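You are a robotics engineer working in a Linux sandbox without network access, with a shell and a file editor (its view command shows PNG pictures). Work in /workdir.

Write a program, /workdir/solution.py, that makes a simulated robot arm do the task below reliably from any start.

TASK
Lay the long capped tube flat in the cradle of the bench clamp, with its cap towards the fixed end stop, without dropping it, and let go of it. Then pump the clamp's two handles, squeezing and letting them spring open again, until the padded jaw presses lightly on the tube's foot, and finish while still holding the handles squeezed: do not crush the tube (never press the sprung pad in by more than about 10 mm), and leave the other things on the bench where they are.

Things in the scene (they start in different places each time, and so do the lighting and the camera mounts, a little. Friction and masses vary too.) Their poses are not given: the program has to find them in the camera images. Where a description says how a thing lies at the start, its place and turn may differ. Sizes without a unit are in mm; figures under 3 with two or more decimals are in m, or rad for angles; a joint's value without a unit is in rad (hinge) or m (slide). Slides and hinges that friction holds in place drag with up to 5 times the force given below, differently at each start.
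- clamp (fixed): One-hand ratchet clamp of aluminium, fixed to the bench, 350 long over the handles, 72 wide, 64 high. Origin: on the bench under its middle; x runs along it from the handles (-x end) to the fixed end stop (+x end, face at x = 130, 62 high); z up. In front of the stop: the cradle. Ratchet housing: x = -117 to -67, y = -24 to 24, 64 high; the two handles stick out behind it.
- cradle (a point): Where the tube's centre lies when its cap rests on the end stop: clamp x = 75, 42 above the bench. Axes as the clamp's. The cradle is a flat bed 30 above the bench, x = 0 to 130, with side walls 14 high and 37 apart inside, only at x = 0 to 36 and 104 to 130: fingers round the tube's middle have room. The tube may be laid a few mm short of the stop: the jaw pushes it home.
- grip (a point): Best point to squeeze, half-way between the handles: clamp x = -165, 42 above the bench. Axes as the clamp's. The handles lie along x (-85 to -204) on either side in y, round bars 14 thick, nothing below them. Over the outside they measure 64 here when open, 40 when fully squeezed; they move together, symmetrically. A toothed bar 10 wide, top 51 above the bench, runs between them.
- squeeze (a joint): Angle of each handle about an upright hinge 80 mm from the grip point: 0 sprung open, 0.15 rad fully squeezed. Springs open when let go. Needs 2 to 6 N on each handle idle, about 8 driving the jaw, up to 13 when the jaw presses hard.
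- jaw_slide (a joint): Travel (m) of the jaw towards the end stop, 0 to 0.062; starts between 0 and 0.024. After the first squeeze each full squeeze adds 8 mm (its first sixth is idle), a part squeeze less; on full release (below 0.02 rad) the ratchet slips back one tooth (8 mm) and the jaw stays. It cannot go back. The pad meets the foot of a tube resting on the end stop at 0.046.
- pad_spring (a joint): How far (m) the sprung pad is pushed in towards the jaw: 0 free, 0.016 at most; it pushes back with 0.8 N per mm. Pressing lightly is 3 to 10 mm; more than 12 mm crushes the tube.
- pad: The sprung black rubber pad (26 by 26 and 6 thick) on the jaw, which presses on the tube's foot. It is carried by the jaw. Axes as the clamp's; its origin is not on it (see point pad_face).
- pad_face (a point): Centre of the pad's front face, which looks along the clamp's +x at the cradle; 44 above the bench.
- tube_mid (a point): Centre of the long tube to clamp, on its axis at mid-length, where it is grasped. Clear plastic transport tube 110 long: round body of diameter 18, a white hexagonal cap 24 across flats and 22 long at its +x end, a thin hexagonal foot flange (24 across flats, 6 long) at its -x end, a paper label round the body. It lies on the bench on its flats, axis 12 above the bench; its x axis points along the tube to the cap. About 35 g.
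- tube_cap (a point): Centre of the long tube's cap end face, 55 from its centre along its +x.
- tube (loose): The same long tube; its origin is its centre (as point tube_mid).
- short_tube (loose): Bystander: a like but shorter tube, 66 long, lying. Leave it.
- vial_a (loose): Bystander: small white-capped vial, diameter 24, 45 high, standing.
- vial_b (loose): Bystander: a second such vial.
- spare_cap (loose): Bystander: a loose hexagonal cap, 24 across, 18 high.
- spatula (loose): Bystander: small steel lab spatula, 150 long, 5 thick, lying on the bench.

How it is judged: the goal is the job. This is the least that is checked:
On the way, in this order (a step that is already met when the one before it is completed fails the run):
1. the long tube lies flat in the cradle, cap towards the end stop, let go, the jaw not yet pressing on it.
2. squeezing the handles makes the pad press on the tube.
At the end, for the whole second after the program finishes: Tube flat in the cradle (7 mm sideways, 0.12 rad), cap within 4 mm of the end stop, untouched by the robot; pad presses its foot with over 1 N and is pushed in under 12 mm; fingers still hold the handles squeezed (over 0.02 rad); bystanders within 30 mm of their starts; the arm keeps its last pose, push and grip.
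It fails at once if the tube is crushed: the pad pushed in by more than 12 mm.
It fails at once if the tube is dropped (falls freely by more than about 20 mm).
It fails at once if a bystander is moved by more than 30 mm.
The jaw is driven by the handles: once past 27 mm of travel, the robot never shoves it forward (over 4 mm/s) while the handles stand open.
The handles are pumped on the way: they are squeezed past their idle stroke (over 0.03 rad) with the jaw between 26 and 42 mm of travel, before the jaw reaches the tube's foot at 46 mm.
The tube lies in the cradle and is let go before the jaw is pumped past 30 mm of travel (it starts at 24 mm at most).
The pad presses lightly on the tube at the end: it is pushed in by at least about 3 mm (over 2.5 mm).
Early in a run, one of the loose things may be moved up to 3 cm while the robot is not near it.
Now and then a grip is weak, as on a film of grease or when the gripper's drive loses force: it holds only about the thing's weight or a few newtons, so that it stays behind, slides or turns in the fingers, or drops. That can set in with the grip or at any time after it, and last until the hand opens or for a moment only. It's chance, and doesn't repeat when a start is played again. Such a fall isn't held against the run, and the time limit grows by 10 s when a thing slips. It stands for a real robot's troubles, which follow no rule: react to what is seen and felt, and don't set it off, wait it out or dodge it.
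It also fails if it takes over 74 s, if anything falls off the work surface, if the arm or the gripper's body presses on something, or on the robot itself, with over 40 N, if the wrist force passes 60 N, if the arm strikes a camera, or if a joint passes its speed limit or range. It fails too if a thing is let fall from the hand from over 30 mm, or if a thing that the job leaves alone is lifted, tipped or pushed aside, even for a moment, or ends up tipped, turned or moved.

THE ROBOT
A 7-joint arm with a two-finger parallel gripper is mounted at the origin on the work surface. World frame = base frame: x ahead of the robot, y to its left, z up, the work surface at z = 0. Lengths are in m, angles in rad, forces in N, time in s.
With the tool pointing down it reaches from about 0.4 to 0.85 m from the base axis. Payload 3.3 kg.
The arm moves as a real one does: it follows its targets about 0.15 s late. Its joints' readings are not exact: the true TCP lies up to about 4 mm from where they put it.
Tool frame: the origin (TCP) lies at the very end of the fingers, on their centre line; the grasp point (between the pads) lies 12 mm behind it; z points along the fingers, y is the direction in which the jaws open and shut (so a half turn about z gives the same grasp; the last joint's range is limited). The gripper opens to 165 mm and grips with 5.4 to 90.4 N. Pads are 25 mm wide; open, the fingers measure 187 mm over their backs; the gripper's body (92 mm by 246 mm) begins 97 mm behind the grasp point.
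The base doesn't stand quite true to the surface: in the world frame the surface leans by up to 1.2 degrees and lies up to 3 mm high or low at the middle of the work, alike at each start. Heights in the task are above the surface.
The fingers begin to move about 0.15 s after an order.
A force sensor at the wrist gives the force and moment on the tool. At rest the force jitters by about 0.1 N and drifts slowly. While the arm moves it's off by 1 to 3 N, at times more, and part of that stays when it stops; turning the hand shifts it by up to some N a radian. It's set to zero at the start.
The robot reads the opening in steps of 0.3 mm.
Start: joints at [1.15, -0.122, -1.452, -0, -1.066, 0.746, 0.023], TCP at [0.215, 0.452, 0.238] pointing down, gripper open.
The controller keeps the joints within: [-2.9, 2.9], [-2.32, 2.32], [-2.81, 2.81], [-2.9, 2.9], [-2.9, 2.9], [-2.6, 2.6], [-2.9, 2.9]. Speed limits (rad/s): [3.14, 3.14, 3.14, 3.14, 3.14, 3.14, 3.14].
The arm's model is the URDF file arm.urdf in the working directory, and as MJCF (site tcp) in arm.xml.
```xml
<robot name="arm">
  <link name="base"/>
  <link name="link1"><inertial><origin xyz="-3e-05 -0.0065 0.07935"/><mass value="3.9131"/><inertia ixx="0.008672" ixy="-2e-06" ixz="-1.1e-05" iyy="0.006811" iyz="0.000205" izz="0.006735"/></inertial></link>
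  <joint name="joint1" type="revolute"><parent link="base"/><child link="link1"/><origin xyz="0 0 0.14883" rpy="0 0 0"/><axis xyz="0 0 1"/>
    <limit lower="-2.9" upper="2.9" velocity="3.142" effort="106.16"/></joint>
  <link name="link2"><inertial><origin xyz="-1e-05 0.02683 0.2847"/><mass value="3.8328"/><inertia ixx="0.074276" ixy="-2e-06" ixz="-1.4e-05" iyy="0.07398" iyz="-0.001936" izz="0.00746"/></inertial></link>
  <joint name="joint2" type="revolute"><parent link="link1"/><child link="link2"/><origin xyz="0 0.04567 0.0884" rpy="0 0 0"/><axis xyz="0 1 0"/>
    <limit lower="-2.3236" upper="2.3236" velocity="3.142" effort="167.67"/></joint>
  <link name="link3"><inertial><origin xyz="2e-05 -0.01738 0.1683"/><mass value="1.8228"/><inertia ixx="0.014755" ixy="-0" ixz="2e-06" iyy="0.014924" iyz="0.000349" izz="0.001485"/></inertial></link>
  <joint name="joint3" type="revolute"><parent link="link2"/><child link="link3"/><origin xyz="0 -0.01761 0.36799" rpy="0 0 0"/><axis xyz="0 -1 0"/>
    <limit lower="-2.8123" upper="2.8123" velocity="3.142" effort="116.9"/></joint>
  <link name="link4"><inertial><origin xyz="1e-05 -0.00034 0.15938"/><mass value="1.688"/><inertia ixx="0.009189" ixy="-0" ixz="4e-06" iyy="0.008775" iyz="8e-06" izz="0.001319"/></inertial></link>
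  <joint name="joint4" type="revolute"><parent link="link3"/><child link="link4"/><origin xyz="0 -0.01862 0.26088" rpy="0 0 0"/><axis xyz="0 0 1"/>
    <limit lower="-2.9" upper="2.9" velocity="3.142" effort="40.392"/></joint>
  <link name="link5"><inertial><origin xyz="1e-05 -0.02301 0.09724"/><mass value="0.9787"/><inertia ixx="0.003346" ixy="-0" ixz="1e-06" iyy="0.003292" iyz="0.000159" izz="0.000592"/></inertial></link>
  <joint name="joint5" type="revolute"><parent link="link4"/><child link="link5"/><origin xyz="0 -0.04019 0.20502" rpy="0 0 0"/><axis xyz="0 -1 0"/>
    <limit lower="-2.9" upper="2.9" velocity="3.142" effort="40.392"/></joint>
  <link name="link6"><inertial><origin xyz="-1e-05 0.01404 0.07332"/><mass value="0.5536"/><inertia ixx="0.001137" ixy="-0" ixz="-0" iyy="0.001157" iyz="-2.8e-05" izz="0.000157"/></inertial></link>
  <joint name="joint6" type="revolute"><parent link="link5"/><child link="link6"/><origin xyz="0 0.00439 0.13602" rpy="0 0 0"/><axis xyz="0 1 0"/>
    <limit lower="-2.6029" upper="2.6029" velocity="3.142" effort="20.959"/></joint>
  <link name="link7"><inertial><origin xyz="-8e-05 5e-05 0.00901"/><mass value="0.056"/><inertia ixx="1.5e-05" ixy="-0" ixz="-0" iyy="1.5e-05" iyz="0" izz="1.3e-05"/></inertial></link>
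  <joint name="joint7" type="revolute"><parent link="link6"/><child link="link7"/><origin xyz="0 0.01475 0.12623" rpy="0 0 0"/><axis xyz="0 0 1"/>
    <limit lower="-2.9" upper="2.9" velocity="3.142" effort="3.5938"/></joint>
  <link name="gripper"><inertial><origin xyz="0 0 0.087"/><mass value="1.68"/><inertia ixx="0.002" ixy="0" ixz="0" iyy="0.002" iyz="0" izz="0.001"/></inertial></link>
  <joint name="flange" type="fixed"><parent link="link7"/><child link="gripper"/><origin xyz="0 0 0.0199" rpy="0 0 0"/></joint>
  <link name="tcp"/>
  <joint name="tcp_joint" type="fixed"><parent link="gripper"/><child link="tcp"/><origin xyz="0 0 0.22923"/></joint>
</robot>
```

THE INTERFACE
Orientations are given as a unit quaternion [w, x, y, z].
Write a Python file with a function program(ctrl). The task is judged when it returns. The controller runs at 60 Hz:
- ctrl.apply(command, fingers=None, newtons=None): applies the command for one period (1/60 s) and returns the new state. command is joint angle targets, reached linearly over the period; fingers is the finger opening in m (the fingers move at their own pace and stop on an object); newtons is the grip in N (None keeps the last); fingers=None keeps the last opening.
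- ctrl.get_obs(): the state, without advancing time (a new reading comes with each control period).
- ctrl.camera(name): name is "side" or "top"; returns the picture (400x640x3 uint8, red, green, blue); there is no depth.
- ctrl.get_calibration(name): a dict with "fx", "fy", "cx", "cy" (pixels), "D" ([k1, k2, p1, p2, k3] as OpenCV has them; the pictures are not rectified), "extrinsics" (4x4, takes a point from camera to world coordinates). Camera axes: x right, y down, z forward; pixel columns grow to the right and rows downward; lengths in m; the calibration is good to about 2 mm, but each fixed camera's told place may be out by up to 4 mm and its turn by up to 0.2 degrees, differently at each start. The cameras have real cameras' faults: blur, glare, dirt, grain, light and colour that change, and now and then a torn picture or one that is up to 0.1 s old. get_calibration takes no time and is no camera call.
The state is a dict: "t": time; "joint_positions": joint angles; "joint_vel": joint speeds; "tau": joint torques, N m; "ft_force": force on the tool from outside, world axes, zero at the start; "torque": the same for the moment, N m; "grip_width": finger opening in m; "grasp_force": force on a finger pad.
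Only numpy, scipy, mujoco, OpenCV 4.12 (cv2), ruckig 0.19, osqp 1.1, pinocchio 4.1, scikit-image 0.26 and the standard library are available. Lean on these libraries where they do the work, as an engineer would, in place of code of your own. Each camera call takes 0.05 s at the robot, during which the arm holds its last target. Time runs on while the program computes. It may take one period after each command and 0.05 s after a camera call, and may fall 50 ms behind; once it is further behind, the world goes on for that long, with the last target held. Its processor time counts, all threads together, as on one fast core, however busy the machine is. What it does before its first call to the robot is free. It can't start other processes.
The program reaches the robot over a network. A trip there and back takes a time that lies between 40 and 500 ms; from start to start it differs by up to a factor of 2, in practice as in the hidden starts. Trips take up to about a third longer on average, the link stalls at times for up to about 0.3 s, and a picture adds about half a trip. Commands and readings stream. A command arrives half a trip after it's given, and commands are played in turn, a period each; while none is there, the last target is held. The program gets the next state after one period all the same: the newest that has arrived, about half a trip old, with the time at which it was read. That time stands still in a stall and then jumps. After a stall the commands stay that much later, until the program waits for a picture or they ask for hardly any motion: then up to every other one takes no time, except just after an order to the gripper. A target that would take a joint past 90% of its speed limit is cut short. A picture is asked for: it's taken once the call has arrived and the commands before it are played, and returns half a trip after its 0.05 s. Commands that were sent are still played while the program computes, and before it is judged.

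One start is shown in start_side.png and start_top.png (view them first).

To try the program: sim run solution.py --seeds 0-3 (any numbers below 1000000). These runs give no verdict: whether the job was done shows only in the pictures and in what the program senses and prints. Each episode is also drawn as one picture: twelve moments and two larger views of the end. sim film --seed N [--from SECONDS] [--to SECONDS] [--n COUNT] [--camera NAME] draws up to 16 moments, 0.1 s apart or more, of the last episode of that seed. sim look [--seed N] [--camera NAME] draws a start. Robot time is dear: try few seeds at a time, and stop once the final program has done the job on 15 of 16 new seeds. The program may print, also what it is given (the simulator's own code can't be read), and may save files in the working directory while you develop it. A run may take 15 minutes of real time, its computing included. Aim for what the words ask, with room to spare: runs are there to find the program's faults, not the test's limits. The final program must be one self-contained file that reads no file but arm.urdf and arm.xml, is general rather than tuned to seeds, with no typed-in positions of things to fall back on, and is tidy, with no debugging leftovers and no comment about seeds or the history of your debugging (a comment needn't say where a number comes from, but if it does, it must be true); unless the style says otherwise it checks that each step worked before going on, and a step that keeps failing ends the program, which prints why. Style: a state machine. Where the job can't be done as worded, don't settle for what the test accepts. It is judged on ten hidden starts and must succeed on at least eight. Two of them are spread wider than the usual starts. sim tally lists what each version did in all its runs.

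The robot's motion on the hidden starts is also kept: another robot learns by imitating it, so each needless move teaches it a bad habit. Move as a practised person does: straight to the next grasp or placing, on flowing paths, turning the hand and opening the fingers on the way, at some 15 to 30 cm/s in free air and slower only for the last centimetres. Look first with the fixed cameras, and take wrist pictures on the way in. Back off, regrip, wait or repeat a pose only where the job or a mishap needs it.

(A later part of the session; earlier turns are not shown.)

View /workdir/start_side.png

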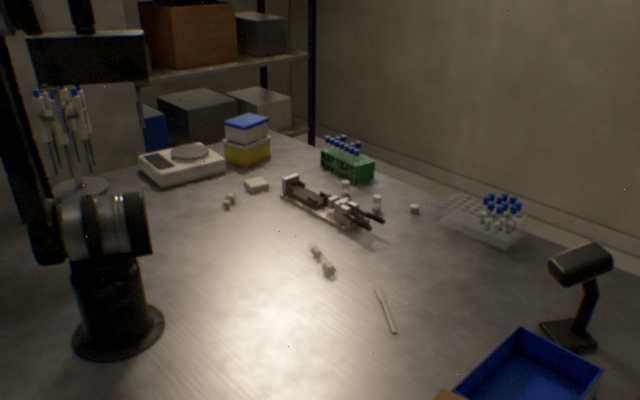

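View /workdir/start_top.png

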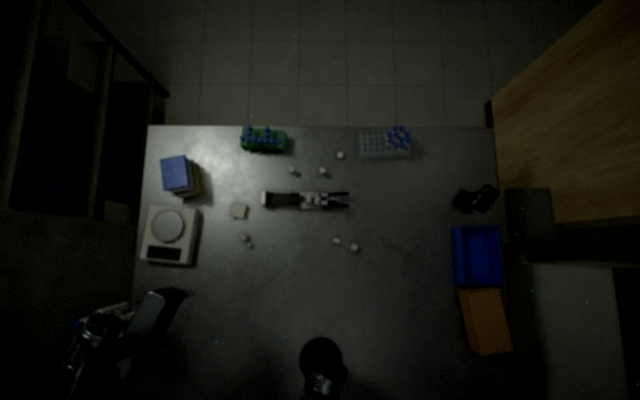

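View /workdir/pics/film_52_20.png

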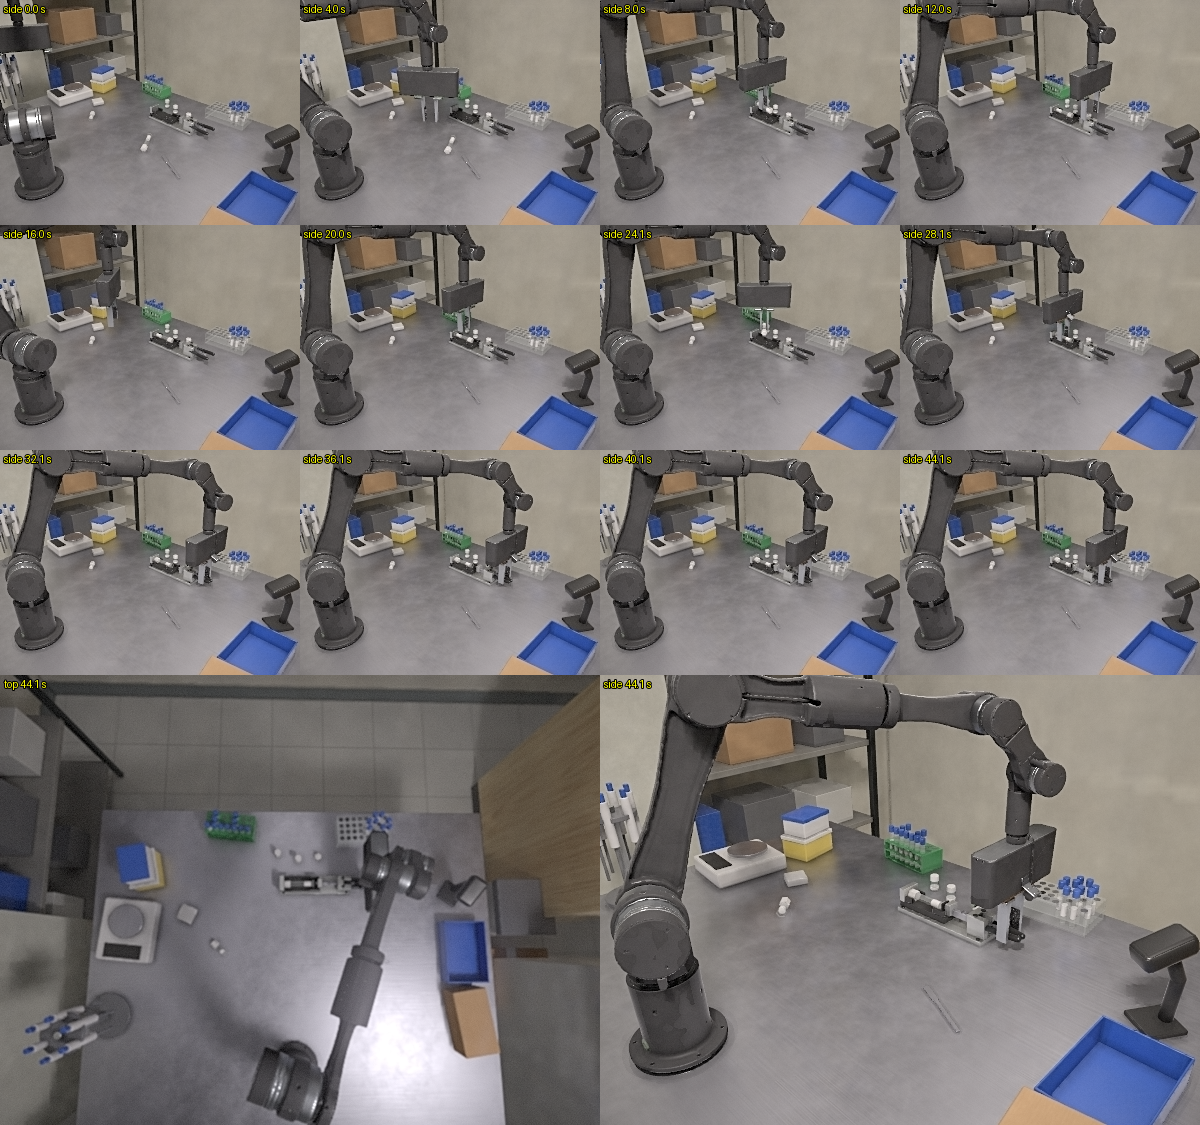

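```bash
cd /workdir; sim run solution.py --seeds 1000-1007 | sed 's/(forces smoothed.*limit)//' | grep -v printed
```

```text
seed 1000: ran (25.89 s, 1.5 s of it while the program computed)
  peaks : {'wrist_N': 12.55, 'joint_speed': 0.24}
    4.9 s: the tube has moved
    done: after 5 strokes the pad is pushed in by 6.0 mm
seed 1001: ran (26.77 s, 1.32 s of it while the program computed)
  peaks : {'wrist_N': 13.51, 'joint_speed': 0.68}
    3.9 s: the tube has moved
    done: after 7 strokes the pad is pushed in by 6.0 mm
seed 1002: ran (27.32 s, 1.49 s of it while the program computed)
  peaks : {'wrist_N': 9.87, 'joint_speed': 0.52}
    done: after 6 strokes the pad is pushed in by 5.9 mm
seed 1003: ran (32.47 s, 3.03 s of it while the program computed)
  peaks : {'wrist_N': 12.82, 'joint_speed': 0.37}
    5.8 s: the fingers missed the tube's body
    done: after 5 strokes the pad is pushed in by 5.4 mm
seed 1004: ran (26.22 s, 1.14 s of it while the program computed)
  peaks : {'wrist_N': 7.54, 'joint_speed': 0.54}
    4.2 s: the tube has moved
    done: after 5 strokes the pad is pushed in by 5.9 mm
seed 1005: ran (21.91 s, 1.05 s of it while the program computed)
  peaks : {'wrist_N': 10.22, 'joint_speed': 0.53}
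    done: after 4 strokes the pad is pushed in by 6.4 mm
seed 1006: ran (23.14 s, 1.02 s of it while the program computed)
  peaks : {'wrist_N': 10.05, 'joint_speed': 0.37}
    3.9 s: the tube has moved
    done: after 4 strokes the pad is pushed in by 6.3 mm
seed 1007: ran (24.5 s, 1.37 s of it while the program computed)
  peaks : {'wrist_N': 11.2, 'joint_speed': 0.44}
    done: after 5 strokes the pad is pushed in by 5.5 mm
seed 1000 drawn, picture: /workdir/pics/film_60_1000.png
seed 1001 drawn, picture: /workdir/pics/film_60_1001.png
seed 1002 drawn, picture: /workdir/pics/film_60_1002.png
seed 1003 drawn, picture: /workdir/pics/film_60_1003.png
seed 1004 drawn, picture: /workdir/pics/film_60_1004.png
seed 1005 drawn, picture: /workdir/pics/film_60_1005.png
seed 1006 drawn, picture: /workdir/pics/film_60_1006.png
seed 1007 drawn, picture: /workdir/pics/film_60_1007.png
8 run
```

```bash
cd /workdir && cat solution.py && sim tally | tail -40
```

```bash
cd /workdir && sim film --seed 1003 --from 3 --to 8 --n 16
```

```text
"""Lay the long tube in the bench clamp, then pump the clamp until its pad presses lightly on the tube.

Things are found by fitting drawn models to the two fixed cameras' pictures. The end stop, the middle
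of the handles and the pad's pressure are then found by feel. `Job` is the state machine.
Lengths are in m, except that models, places on the clamp and the hand's heights are written in mm.
"""
import copy
from collections import Counter, namedtuple
from enum import Enum, auto

import cv2
import mujoco
import numpy as np
from ruckig import InputParameter, Ruckig, Trajectory
from scipy.spatial.transform import Rotation

cv2.setNumThreads(1)

MM = 1e-3
DT = 1 / 60


class Failure(Exception):
    """The job cannot be finished."""


# ---------------------------------------------------------------- geometry

# The bench's plane in the base frame, measured by touch: height at x = 0.6, y = 0, and slopes.
BENCH_HEIGHT, BENCH_SLOPE = 0.0002, np.array([0.0143, -0.0093])
BENCH_TILT = Rotation.from_rotvec([BENCH_SLOPE[1], -BENCH_SLOPE[0], 0.0]).as_matrix()

TUBE_AXIS = 12 * MM       # height of a lying tube's axis
CAP_X, LABEL_X = 44 * MM, -32 * MM    # middles of the cap and the label along the tube


def wrap(angle):
    return (angle + np.pi) % (2 * np.pi) - np.pi


def heading(yaw):
    return np.array([np.cos(yaw), np.sin(yaw)])


def above_bench(xy, height):
    """World points at a height above the bench."""
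    xy = np.asarray(xy, float)
    z = BENCH_HEIGHT + (xy - (0.6, 0.0)) @ BENCH_SLOPE + height
    return np.concatenate([xy, z[..., None]], axis=-1)


def bench_axes(yaw, pitch=0.0):
    cy, sy, cp, sp = np.cos(yaw), np.sin(yaw), np.cos(pitch), np.sin(pitch)
    return BENCH_TILT @ np.array([[cy * cp, -sy, cy * sp], [sy * cp, cy, sy * sp], [-sp, 0.0, cp]])


class Pose(namedtuple("Pose", "x y yaw height pitch jaw", defaults=(0.0, 0.0, 0.0))):
    """Where a thing is on the bench. Positive pitch lowers its +x end; `jaw` is the clamp's jaw travel."""

    @property
    def xy(self):
        return np.array([self.x, self.y])

    @property
    def axes(self):
        return bench_axes(self.yaw, self.pitch)

    @property
    def origin(self):
        return above_bench(self.xy, self.height)

    def to_world(self, points):
        return np.asarray(points) @ self.axes.T + self.origin

    def to_local(self, points):
        return (points - self.origin) @ self.axes

    def slid(self, distance):
        """This pose, moved along its own x axis."""
        x, y = self.xy + distance * np.cos(self.pitch) * heading(self.yaw)
        return self._replace(x=x, y=y, height=self.height - distance * np.sin(self.pitch))


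# ---------------------------------------------------------------- models of things

def box(x, y, z):
    ring = [(y[0], z[0]), (y[1], z[0]), (y[1], z[1]), (y[0], z[1])]
    return [np.array([(end, *corner) for corner in ring], float) for end in x]


def rod(a, b, radius, sides):
    turn = np.arange(sides) * 2 * np.pi / sides
    ring = radius * np.c_[0 * turn, np.cos(turn), np.sin(turn)]
    return [ring + a, ring + b]


class Model:
    """Prisms, as (two end rings in mm, part, painting layer, material or None), broken into quads.

    A quad's brightness is a free shade for its part plus, for its material, a free term linear in its
    normal, so that the model fits under any light.
    """

    def __init__(self, prisms):
        faces = []
        for (a, b), part, layer, material in prisms:
            n, centre = len(a), (a + b).mean(0) / 2
            quads = [[a[i], a[i - 1], b[i - 1], b[i]] for i in range(n)]
            quads += [ring[[i, i + 1, n - 2 - i, n - 1 - i]] for ring in (a, b) for i in range(n // 2 - 1)]
            for quad in np.array(quads):
                normal = np.cross(quad[2] - quad[0], quad[3] - quad[1])
                normal *= np.sign(normal @ (quad.mean(0) - centre)) / np.linalg.norm(normal)
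                shade = {part: 1.0}
                if material:
                    shade.update({f"{material} {axis}": value for axis, value in zip("xyz", normal)})
                faces.append((quad * MM, normal, centre * MM, layer, part in ("jaw", "pad"), shade))
        *columns, shades = zip(*faces)
        self.quads, self.normals, self.centres, self.layers, self.on_jaw = map(np.array, columns)
        names = sorted(set().union(*shades))
        self.shades = np.array([[shade.get(name, 0.0) for name in names] for shade in shades])

    def corners(self, pose):
        return pose.to_world(self.quads + np.outer(self.on_jaw, [pose.jaw, 0.0, 0.0])[:, None])


def clamp_model():
    prisms = [
        (box((-114, 145), (-35.5, 35.5), (0, 10)), "plate", 0, "plate"),
        (box((130, 144), (-29, 29), (10, 24)), "bed", 1, "bed"),
        (box((130, 144), (-26.5, 26.5), (24, 62)), "stop", 2, "stop"),
        (box((0, 130), (-26.5, 26.5), (10, 30)), "bed", 3, "bed"),
        (box((-32, -26), (-13, 13), (31, 57)), "pad", 4, None),
        (box((-61, -46.5), (-14.5, 14.5), (27.5, 61)), "jaw", 4, "jaw"),
        (box((-107, -67), (-24, 24), (10, 64)), "housing", 5, "housing"),
        (box((-168, -107), (-5, 5), (37, 51)), "bar", 6, None),
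        (box((-117, -88), (-5, 5), (63, 64)), "slot", 7, None),
    ]
    for s in (-1, 1):
        prisms += [
            (box((-109.5, -102.5), (21.5 * s, 28.5 * s), (10, 11)), "screw", 1, None),
            (box((-114, 145), (33 * s, 35.6 * s), (8, 10.1)), "plate glint", 1, None),
            (box((0, 36), (18.5 * s, 26.5 * s), (30, 44)), "wall", 4, "bed"),
            (box((104, 130), (18.5 * s, 26.5 * s), (30, 44)), "wall", 4, "bed"),
            (rod((-107, 18 * s, 42), (-152, 25 * s, 42), 6, 6), "lever", 6, "handle"),
            (rod((-152, 25 * s, 42), (-201, 25 * s, 42), 7.3, 8), "handle", 6, "handle"),
            (box((-117, -88), (5 * s, 24 * s), (56, 64)), "cheek", 7, "housing"),
            (box((-88.5, -81.5), (12.5 * s, 19.5 * s), (64, 65)), "pivot", 8, None),
            (box((-117, -67), (22 * s, 24.1 * s), (62, 64.1)), f"housing glint {s}", 8, None),
        ]
    return Model(prisms)


def tube_model(half, label_end, on_bench):
    """A tube of half this length. On the plain bench its cap and label look alike, and have shadows."""
    prisms = [
        (rod((-half, 0, 0), (6 - half, 0, 0), 13.9, 6), "foot", 1, None),
        (rod((6 - half, 0, 0), (11 - half, 0, 0), 9, 6), "body", 1, None),
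        (rod((label_end, 0, 0), (half - 22, 0, 0), 9, 6), "body", 1, None),
        (rod((11 - half, 0, 0), (label_end, 0, 0), 9.3, 10), "cap" if on_bench else "label", 2, "white"),
        (rod((half - 22, 0, 0), (half, 0, 0), 13.5, 6), "cap", 2, "white"),
    ]
    if on_bench:
        prisms += [(box((9 - half, label_end + 2), (-13, 13), (-12.2, -12)), "shadow", 0, None),
                   (box((half - 24, half + 2), (-15, 15), (-12.2, -12)), "shadow", 0, None)]
    return Model(prisms)


def hand_model():
    """The gripper shut on the tube, about the TCP, with z up."""
    return Model([(box((-13, 13), (9, 20), (0, 110)), "finger", 0, None),
                  (box((-13, 13), (-20, -9), (0, 110)), "finger", 0, None),
                  (box((-46, 46), (-123, 123), (109, 220)), "body", 0, None)])


CLAMP, HAND = clamp_model(), hand_model()
TUBE, TUBE_ON_BENCH = tube_model(55, -18.5, False), tube_model(55, -18.5, True)
SHORT_TUBE = tube_model(33, -9, True)


# ---------------------------------------------------------------- fitting models to pictures

LENS_BLUR = 1.15     # pixels
DETAIL_BLUR = 3.0    # pixels; anything smoother is lighting and is left out
SUBPIXELS = 4


def blur(image, sigma):
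    return cv2.GaussianBlur(image, (0, 0), sigma) if sigma else image


class View:
    """A camera's averaged pictures. `shift` corrects its calibration, in pixels."""

    def __init__(self, calibration, pictures, shift):
        self.calibration, self.shift = calibration, shift
        extrinsics = np.asarray(calibration["extrinsics"])
        self.axes, self.eye = extrinsics[:3, :3], extrinsics[:3, 3]
        self.grey = np.mean([cv2.cvtColor(p, cv2.COLOR_RGB2GRAY) for p in pictures], axis=0, dtype=np.float32)
        self.burnt = (cv2.blur(self.grey, (21, 21)) > 243).astype(np.float32)
        self.valid = np.ones_like(self.grey)

    def project(self, points):
        c = self.calibration
        ray = (points - self.eye) @ self.axes
        flat = ray[..., :2] / ray[..., 2:]
        r2 = (flat ** 2).sum(-1, keepdims=True)
        k1, k2, _, _, k3 = c["D"]
        return flat * (1 + r2 * (k1 + r2 * (k2 + r2 * k3))) * (c["fx"], c["fy"]) + (c["cx"], c["cy"]) + self.shift

    def pixel_size(self, point):
        return np.linalg.norm(point - self.eye, axis=-1) / self.calibration["fx"]

    def sample(self, image, points):
        pixels = self.project(points).astype(np.float32)
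        return cv2.remap(image, pixels, None, cv2.INTER_LINEAR, borderMode=cv2.BORDER_REPLICATE)

    def detail(self):
        smooth = blur(self.grey * self.valid, DETAIL_BLUR) / (blur(self.valid, DETAIL_BLUR) + 1e-6)
        return (self.grey - smooth) * self.valid

    def without(self, model, pose):
        """This view with a thing's pixels left out."""
        free = np.ones_like(self.valid)
        for quad in self.project(model.corners(pose)):
            cv2.fillConvexPoly(free, quad.round().astype(np.int32), 0.0)
        view = copy.copy(self)
        view.valid = self.valid * cv2.erode(free, np.ones((3, 3)))
        return view

    def minus(self, earlier):
        """What has changed since an earlier view, allowing for changes of the light."""
        ratio = (blur(self.grey, 1.0) + 4) / (blur(earlier.grey, 1.0) + 4)
        ratio = cv2.medianBlur((80 * ratio).clip(0, 255).astype(np.uint8), 31).astype(np.float32) / 80
        view = copy.copy(self)
        view.grey = self.grey + 4 - blur(ratio, 3.0) * (earlier.grey + 4)
        return view


class Patch:
    """The part of a view round a model, and how well the model explains it."""

    def __init__(self, view, model, pose, margin=7):
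        self.view, self.model = view, model
        pixels = view.project(model.corners(pose)).reshape(-1, 2)
        limit = np.array(view.grey.shape[::-1])
        self.low = np.clip(pixels.min(0) - margin, 0, limit - 8).astype(int)
        high = np.clip(pixels.max(0) + margin + 1, self.low + 8, limit).astype(int)
        self.size = high - self.low
        self.crop = np.s_[self.low[1]:high[1], self.low[0]:high[0]]
        self.valid = view.valid[self.crop]
        self.support = blur(self.valid, DETAIL_BLUR) + 1e-6
        outline = (self.paint(pose, 0.0)[::SUBPIXELS, ::SUBPIXELS] > 0).astype(np.uint8)
        outline = cv2.dilate(outline, cv2.getStructuringElement(cv2.MORPH_ELLIPSE, (2 * margin - 3,) * 2))
        self.used = outline * self.valid > 0
        self.soften = 0.0
        self.weight = np.ones(self.used.sum())

    def paint(self, pose, shift):
        """A fine picture of quad numbers, counted from 1."""
        model = self.model
        eye = pose.to_local(self.view.eye)
        pixels = self.view.project(model.corners(pose)) + shift - self.low
        pixels = np.round(((pixels + 0.5) * SUBPIXELS - 0.5) * 16).astype(np.int32)
        facing = ((eye - model.quads[:, 0]) * model.normals).sum(1) > 0
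        order = np.lexsort((-np.linalg.norm(model.centres - eye, axis=1), model.layers))
        image = np.zeros(self.size[::-1] * SUBPIXELS, np.uint8)
        for i in order[facing[order]]:
            cv2.fillConvexPoly(image, pixels[i], int(i) + 1, cv2.LINE_8, 4)
        return image

    def detail(self, image):
        return blur((image - blur(image * self.valid, DETAIL_BLUR) / self.support) * self.valid, self.soften)[self.used]

    def draw(self, painting, brightness):
        table = np.zeros(256, np.float32)
        table[1:len(brightness) + 1] = brightness
        return blur(cv2.resize(cv2.LUT(painting, table), self.size.tolist(), interpolation=cv2.INTER_AREA), LENS_BLUR)

    def shade(self, pose, shift):
        """Choose the model's shades by reweighted least squares."""
        self.painting = self.paint(pose, shift)
        self.target = self.detail(self.view.grey[self.crop])
        self.basis = np.stack([self.detail(self.draw(self.painting, s)) for s in self.model.shades.T], 1).astype(float)
        weighted = self.basis.T * self.weight
        self.solver = np.linalg.solve(weighted @ self.basis + 0.02 * np.eye(len(weighted)), weighted)
        shades = self.solver @ self.target
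        self.brightness = self.model.shades @ shades
        self.residual = self.target - self.basis @ shades
        self.noise = 1.25 * np.abs(self.residual).sum() / max(len(self.residual), 1) + 0.4
        self.weight = 1 / (1 + (self.residual / (4 * self.noise)) ** 2)

    def slopes(self, pose, shift, names):
        """Change of the drawn model with the named pose values and with the view's shift."""
        gradients = np.gradient(self.draw(self.painting, self.brightness))[::-1]
        shifting = -np.stack([self.detail(g) for g in gradients], 1).astype(float)
        columns = []
        for name in names:
            step = 2 * MM / (np.ptp(self.model.quads[..., 0]) / 2 if name in ("yaw", "pitch") else 1)
            ahead, behind = (pose._replace(**{name: getattr(pose, name) + d}) for d in (step, -step))
            if name in ("x", "y", "height"):
                change = shifting @ (self.view.project(ahead.origin) - self.view.project(behind.origin))
            else:
                change = self.detail(self.draw(self.paint(ahead, shift), self.brightness)
                                     - self.draw(self.paint(behind, shift), self.brightness))
            columns.append(change / (2 * step))
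        slopes = np.column_stack(columns + [shifting])
        return slopes - self.basis @ (self.solver @ slopes)

    def gain(self, where=slice(None)):
        """Logarithm of the factor by which the model reduces the picture's detail."""
        floor = 0.3 * len(self.target[where]) + 1
        return np.log((np.abs(self.target[where]).sum() + floor) / (np.abs(self.residual[where]).sum() + floor))


Fit = namedtuple("Fit", "pose shifts patches")


def fit(views, model, start, spread, slack, softening, window=None):
    """Gauss-Newton fit of the pose values named in `spread`, which says how far each may be from `start`.

    Each view may also be out by about `slack` m. There is one round for each blur in `softening`.
    `window`, a model and its pose, chooses the pixels that count; by default those round the start.
    """
    names, n = list(spread), len(spread)
    patches = [Patch(view, *(window or (model, start))) for view in views]
    prior = np.r_[list(spread.values()), np.repeat([slack / v.pixel_size(start.origin) for v in views], 2)] ** -2.0
    change, pose = np.zeros(len(prior)), start
    for soften in softening:
        hessian, gradient = np.diag(prior), -prior * change
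        for k, patch in enumerate(patches):
            index = np.r_[:n, n + 2 * k, n + 2 * k + 1]
< truncated lines 332-877 >
...r
            explained = np.abs(patch.target).sum() - np.abs(patch.residual).sum()
            return Hold(explained, patch.gain(), slide + further / 2, pose.pitch)

        hold = sight(0.0, 0.0)
        if hold.gain < 0.45 or abs(hold.tilt) > 0.12:
            other = max(sight(slide * MM, pitch)
                        for slide in range(-28, 29, 14) for pitch in np.linspace(-1.5, 1.5, 11))
            if other.explained > 1.6 * hold.explained:
                hold = other
        return (hold.slide, hold.tilt) if hold.gain > 0.3 else (0.0, 0.0)

    def tube_in_cradle(self):
        """Whether the tube is seen flat in the cradle with its cap to the stop, in one of two looks."""
        home = self.clamp._replace(height=CRADLE_Z * MM).slid((HOME_X - 3) * MM)
        for _ in range(2):
            views = self.changes(self.look())
            right, wrong = (fit_tube(views, TUBE, start, ANYHOW, FINE, 0.5 * MM) for start in (home, end_for_end(home)))
            x, y, z = self.clamp.to_local(right.pose.origin) / MM
            flat = abs(right.pose.pitch) < 0.13 and abs(wrap(right.pose.yaw - self.clamp.yaw)) < 0.13
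            placed = 55 < x < 83 and abs(y) < 9 and abs(z - CRADLE_Z) < 9
            if flat and placed and right.score > max(0.2, wrong.score - 0.1):
                return True
        return False

    # ---- states

    def survey(self):
        """Find the clamp, which also shows how the two calibrations disagree, and then the tube."""
        views = self.look(shots=2)
        clamp = find_clamp(views)
        if clamp.score < 0.6:
            return self.setback("the clamp is not to be seen", State.SURVEY)
        for name, view, shift in zip(self.shifts, views, clamp.shifts):
            self.shifts[name] = view.shift = view.shift + shift
        self.clamp, self.jaw, self.first_views = clamp.pose, np.clip(clamp.pose.jaw, 0, 24 * MM), views
        tube = self.find_on_bench(views)
        if tube.score < 0.25:
            return self.setback("the tube is not to be seen", State.SURVEY)
        self.adopt(tube, views)
        return State.APPROACH

    def approach(self):
        self.arm.fingers(TUBE_OPENING, TUBE_GRIP)
        self.arm.move((self.raised(self.grasp_pose()), FREE_SPEED))
        return State.LOOK_NEARBY

    def look_nearby(self):
        """From above the tube's last known place, check with the side camera where it lies now."""
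        view = self.look(("side",))[0].without(CLAMP, self.clamp)
        view.shift = self.tube_view.shift
        pose = track(self.tube_view, view, self.tube)
        if pose is None:
            found = find_tube([view], 1.0 * (np.linalg.norm(GRID - self.tube.xy, axis=-1) < 50 * MM))
            if found.score < 0.45 or abs(wrap(found.pose.yaw - self.tube.yaw)) > np.pi / 2:
                return self.setback("the tube is not where it was", State.SEARCH)
            pose = found.pose
        if np.linalg.norm(pose.xy - self.tube.xy) > 3 * MM:
            print(f"{self.arm.time:.1f} s: the tube has moved")
            self.tube, self.tube_view = pose, view
        return State.DESCEND

    def search(self):
        """Swing the hand aside and look for the tube with both cameras, on the bench and on the clamp."""
        arm = self.arm
        bearing = max(np.arctan2(y, x) for x, y in (self.tube.xy, self.at_clamp(HOME_X, 0)[:2])) + 0.45
        aside = self.raised(np.r_[0.45 * heading(bearing), 0.0, arm.target[3]], 160)
        aside[3] += bearing - np.arctan2(arm.target[1], arm.target[0])
        arm.move((self.raised(arm.target), NEAR_SPEED), (aside, FREE_SPEED))
        views = self.look(shots=2)
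        on_clamp = find_tube(self.changes(views), 1.0 * self.near_clamp(GRID_POINTS, 25), HEIGHTS_ON_CLAMP)
        found = max(self.find_on_bench(views), on_clamp, key=score_of)
        if found.score < 0.25:
            return self.setback("the tube is not to be seen", State.SEARCH)
        self.adopt(found, views)
        arm.fingers(TUBE_OPENING, TUBE_GRIP)
        arm.move((self.raised(self.grasp_pose()), FREE_SPEED))
        return State.DESCEND

    def descend(self):
        """Bring the open fingers down round the tube's middle; slowly, if they may meet the clamp."""
        arm, goal = self.arm, self.grasp_pose()
        fingertips = self.tube.to_world(np.array([[0, 26, 0], [0, -26, 0]]) * MM)
        clear = not self.near_clamp(fingertips, 14).any()
        arm.settle(10 * MM)
        touch = Touch(arm, BENCH_TILT)
        legs = [(self.raised(goal, 22), NEAR_SPEED), (goal, SLOW_SPEED)] if clear else [(goal, 1.5 * TOUCH_SPEED)]
        if not arm.move((self.raised(goal), NEAR_SPEED), *legs, until=lambda: touch.feel()[2] > 8):
            arm.relax()
            if arm.target[2] > goal[2] + TIP_BELOW_AXIS - MM:
                return self.setback("the fingers met something on the way down", State.SEARCH)
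        arm.settle()
        if self.spot is None:
            self.spot = self.tube
        return State.GRIP

    def grip(self):
        arm = self.arm
        arm.fingers(0.0, TUBE_GRIP)
        arm.wait(lambda: self.hand_empty() or (arm.width < 30 * MM and arm.grip > 0.8 * TUBE_GRIP), 1.0)
        if not 15 * MM < arm.width < 22 * MM:
            self.open_fingers()
            return self.setback("the fingers missed the tube's body", State.SEARCH)
        if arm.grip < 0.5 * TUBE_GRIP:
            self.open_fingers()
            return self.setback("the grip is weak", State.GRIP)
        return State.CARRY

    def carry(self):
        """Take the tube to above the cradle, and check there that it still sits rightly in the fingers."""
        arm = self.arm
        if not arm.move((self.raised(arm.target), NEAR_SPEED), (self.at_clamp(LAY_X, HOVER), FREE_SPEED),
                        until=self.hand_empty):
            return self.dropped()
        arm.settle(4 * MM)
        self.slide, self.tilt = self.tube_in_hand()
        arm.step()
        if self.hand_empty():
            return self.dropped()
        if abs(self.tilt) > 0.3 or abs(self.slide) > 20 * MM:
            return self.setback("the tube has turned or slid in the fingers", State.PUT_BACK)
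        return State.LAY

    def dropped(self):
        self.arm.fingers(TUBE_OPENING, TUBE_GRIP)
        near = self.tube.height == TUBE_AXIS and np.linalg.norm(self.arm.position[:2] - self.tube.xy) < 70 * MM
        return self.setback(SLIPPED, State.APPROACH if near else State.SEARCH)

    def put_back(self):
        """Lay the tube on the bench again, trailing its low end so that it comes to lie flat."""
        arm = self.arm
        bearing = np.arctan2(self.spot.y, self.spot.x)
        yaw = bearing + np.pi + wrap(self.lay_yaw + self.spot.yaw - self.clamp.yaw - bearing - np.pi)
        down = np.r_[above_bench(self.spot.xy, TUBE_AXIS - TIP_BELOW_AXIS + 2 * MM), yaw]
        start = down + np.r_[heading(self.spot.yaw) * 40 * MM * np.sin(self.tilt), 0.0, 0.0]
        high = HOVER + 35 * abs(np.sin(self.tilt))
        arm.move((self.raised(arm.target, high), NEAR_SPEED), (self.raised(start, high), FREE_SPEED))
        touch = Touch(arm, BENCH_TILT)
        arm.move((self.raised(start, 60), NEAR_SPEED), (down, SLOW_SPEED), until=lambda: touch.feel()[2] > 15)
        arm.settle()
        self.open_fingers()
        self.tube = self.spot
        return State.SEARCH

    def lay(self):
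        """Lower the tube between the walls, slide its cap up to the end stop, and let go."""
        arm, x = self.arm, LAY_X - self.slide / MM
        z = CRADLE_Z - TIP_BELOW_AXIS / MM + 1.8
        touch, give, free = Touch(arm, self.clamp.axes), 0.0, 0.0
        aside = [(self.at_clamp(x, HOVER), NEAR_SPEED)] if abs(self.slide) > 8 * MM else []
        for pose in arm.path([*aside, (self.at_clamp(x, 50), NEAR_SPEED), (self.at_clamp(x, z), SLOW_SPEED),
                              (self.at_clamp(min(x + 26, 88), z), TOUCH_SPEED)]):
            give = give + touch.give(3.0)
            arm.step(pose + give)
            along, _, up = touch.feel()
            height = self.clamp.to_local(arm.position)[2] / MM - z
            if height > 8:
                free += 0.2 * (along - free)
            if up > 15 or (height < 3 and along < free - 2.5) or self.hand_empty():
                break
        if height > 9 and not self.hand_empty():
            arm.relax()
            return self.setback("the tube does not go into the cradle", State.PUT_BACK)
        arm.fingers(TUBE_OPENING, TUBE_GRIP)
        arm.relax()
        self.open_fingers()
        return State.TAKE_HANDLES

    def take_handles(self):
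        """Go over the housing and down round the handles, and check the tube from there."""
        arm = self.arm
        poses = arm.path([(self.raised(arm.target, 78), NEAR_SPEED), (self.at_clamp(HANDLES_X, 78), FREE_SPEED),
                          (self.at_clamp(HANDLES_X, 50), NEAR_SPEED), (self.at_handles(), SLOW_SPEED)])
        touch = None
        for pose in poses:
            if touch is None and self.clamp.to_local(pose[:3])[0] < 0:
                arm.fingers(HANDLES_OPENING, HANDLES_GRIP)
                touch = Touch(arm, self.clamp.axes)
            arm.step(pose)
            if touch and touch.feel()[2] > 12:
                arm.relax()
                return self.setback("the fingers met something at the handles", State.TAKE_HANDLES)
        if not self.tube_in_cradle():
            return self.setback("the tube does not lie rightly in the cradle", State.SEARCH)
        arm.settle()
        self.handle_touch = Touch(arm, self.clamp.axes)
        return State.SQUEEZE

    def squeeze(self):
        """One stroke, cut short if the pad would press too hard. The hand centres itself on the handles."""
        arm = self.arm
        pace = CAREFUL if self.careful else BRISK
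        order, stroke, least, still, enough = RELEASED, [], np.inf, 0, False
        while still < 0.6 / DT and arm.width < least + 3 * MM and not self.handles_shut():
            idle = order > 61 * MM
            enough = enough or self.gauge.pressed(stroke, order) >= pace.limit
            if not enough:
                speed, lead = (IDLE_SPEED, BRISK.lead) if idle else (pace.speed, pace.lead)
                order = max(order - speed * DT, min(order, arm.width - lead), SQUEEZED)
                arm.fingers(order, HANDLES_GRIP)
            if arm.grip > 1.5:
                self.centre += 0.3 * (self.clamp.to_local(arm.position)[1] - self.centre)
            then = arm.time
            arm.step(self.at_handles(np.clip(0.6 * MM * self.handle_touch.feel()[1], -3 * MM, 3 * MM)))
            if not idle and arm.time > then:
                stroke.append((arm.width, arm.grip + GRIP_PER_SPEED * (BRISK.speed - pace.speed)))
                still = still + 1 if arm.width >= least else 0
                least = min(least, arm.width)
        self.strokes += 1
        return self.judge_stroke(stroke, least)

    def judge_stroke(self, stroke, least):
        """Decide by the pad's feel, with the reckoned travel of the jaw to settle doubts."""
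        arm, gauge, whole = self.arm, self.gauge, self.handles_shut()
        if not stroke or (least < SQUEEZED + MM and arm.grip < 3):
            raise Failure("the fingers missed the handles")
        if whole and gauge.curve is None:
            gauge.shut = least
        self.jaw += gauge.advance(stroke)
        self.pressed, reckoned = gauge.pressed(stroke, least), self.jaw - JAW_AT_TUBE
        needed = PRESS_ENOUGH if reckoned > 2.5 * MM else PRESS_ENOUGH + 1.2 * MM
        if self.pressed >= needed and arm.width < least + 3 * MM and arm.grip > 3:
            return State.CONFIRM
        if self.strokes >= MOST_STROKES:
            raise Failure("the pad does not come to press on the tube")
        if gauge.curve is not None:
            doubtful = self.pressed > 0 or not gauge.felt_to_the_end(stroke)
            self.careful = reckoned > 3 * MM or self.pressed >= PRESS_ENOUGH or (doubtful and reckoned > -6 * MM)
        elif reckoned > 3 * MM:
            raise Failure("too few readings of the handles to feel the pad by")
        if not whole:
            return self.setback("the handles did not close", State.RELEASE_HANDLES)
        if not self.careful:
            gauge.learn(stroke)
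        return State.RELEASE_HANDLES

    def release_handles(self):
        """Let the handles spring right open, so that the ratchet slips back a tooth."""
        arm = self.arm
        arm.fingers(RELEASED, HANDLES_GRIP)
        arm.step(self.at_handles())
        if not arm.wait(lambda: arm.width > RELEASED - 3 * MM, 1.5):
            raise Failure("the fingers do not open")
        return State.SQUEEZE

    def confirm(self):
        """Check that the tube has stayed down under the pad and that the handles are still held."""
        if not self.tube_in_cradle():
            raise Failure("the tube is not to be seen flat in the cradle under the pad")
        self.arm.step()
        if self.arm.width > DRIVING_WIDTH + 2 * MM:
            self.careful = True
            return self.setback("the handles slipped open", State.RELEASE_HANDLES)
        print(f"done: after {self.strokes} strokes the pad is pushed in by {self.pressed / MM:.1f} mm")
        return State.DONE


def program(ctrl):
    try:
        Job(ctrl).run()
    except Failure as reason:
        print(f"stopped: {reason}")
versions 1-3: 25 runs
version 4, x.py: 1 runs, on seeds 16; peak wrist force 14 N, highest fall 0 mm, largest shift of a thing to be left alone 0 mm
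version 5, dev.py: 3 runs, on seeds 0-2; peak wrist force 11 N, highest fall 0 mm, largest shift of a thing to be left alone 0 mm
version 6, dev.py: 8 runs, on seeds 3-10; peak wrist force 11 N, highest fall 0 mm, largest shift of a thing to be left alone 0 mm
version 7, dev.py: 6 runs, on seeds 4,7-8,11,13,22; peak wrist force 13 N, highest fall 0 mm, largest shift of a thing to be left alone 0 mm
version 8, dev.py: 3 runs, on seeds 4,7-8; peak wrist force 9 N, highest fall 0 mm, largest shift of a thing to be left alone 0 mm
version 9, dev.py: 1 runs, on seeds 12; peak wrist force 11 N, highest fall 0 mm, largest shift of a thing to be left alone 0 mm
version 10, dev.py: 1 runs, on seeds 14; peak wrist force 9 N, highest fall 0 mm, largest shift of a thing to be left alone 0 mm
version 11, dev.py: 1 runs, on seeds 15; peak wrist force 12 N, highest fall 0 mm, largest shift of a thing to be left alone 0 mm
version 12, dev.py: 1 runs, on seeds 17; peak wrist force 23 N, highest fall 3 mm, largest shift of a thing to be left alone 0 mm
version 13, dev.py: 1 runs, on seeds 19; peak wrist force 11 N, highest fall 0 mm, largest shift of a thing to be left alone 0 mm
version 14, dev.py: 1 runs, on seeds 20; peak wrist force 12 N, highest fall 0 mm, largest shift of a thing to be left alone 0 mm
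version 15, solution.py as it stands: 8 runs, on seeds 1000-1007; peak wrist force 14 N, highest fall 0 mm, largest shift of a thing to be left alone 0 mm
```

```text
picture: /workdir/pics/part_1_1003.png
```

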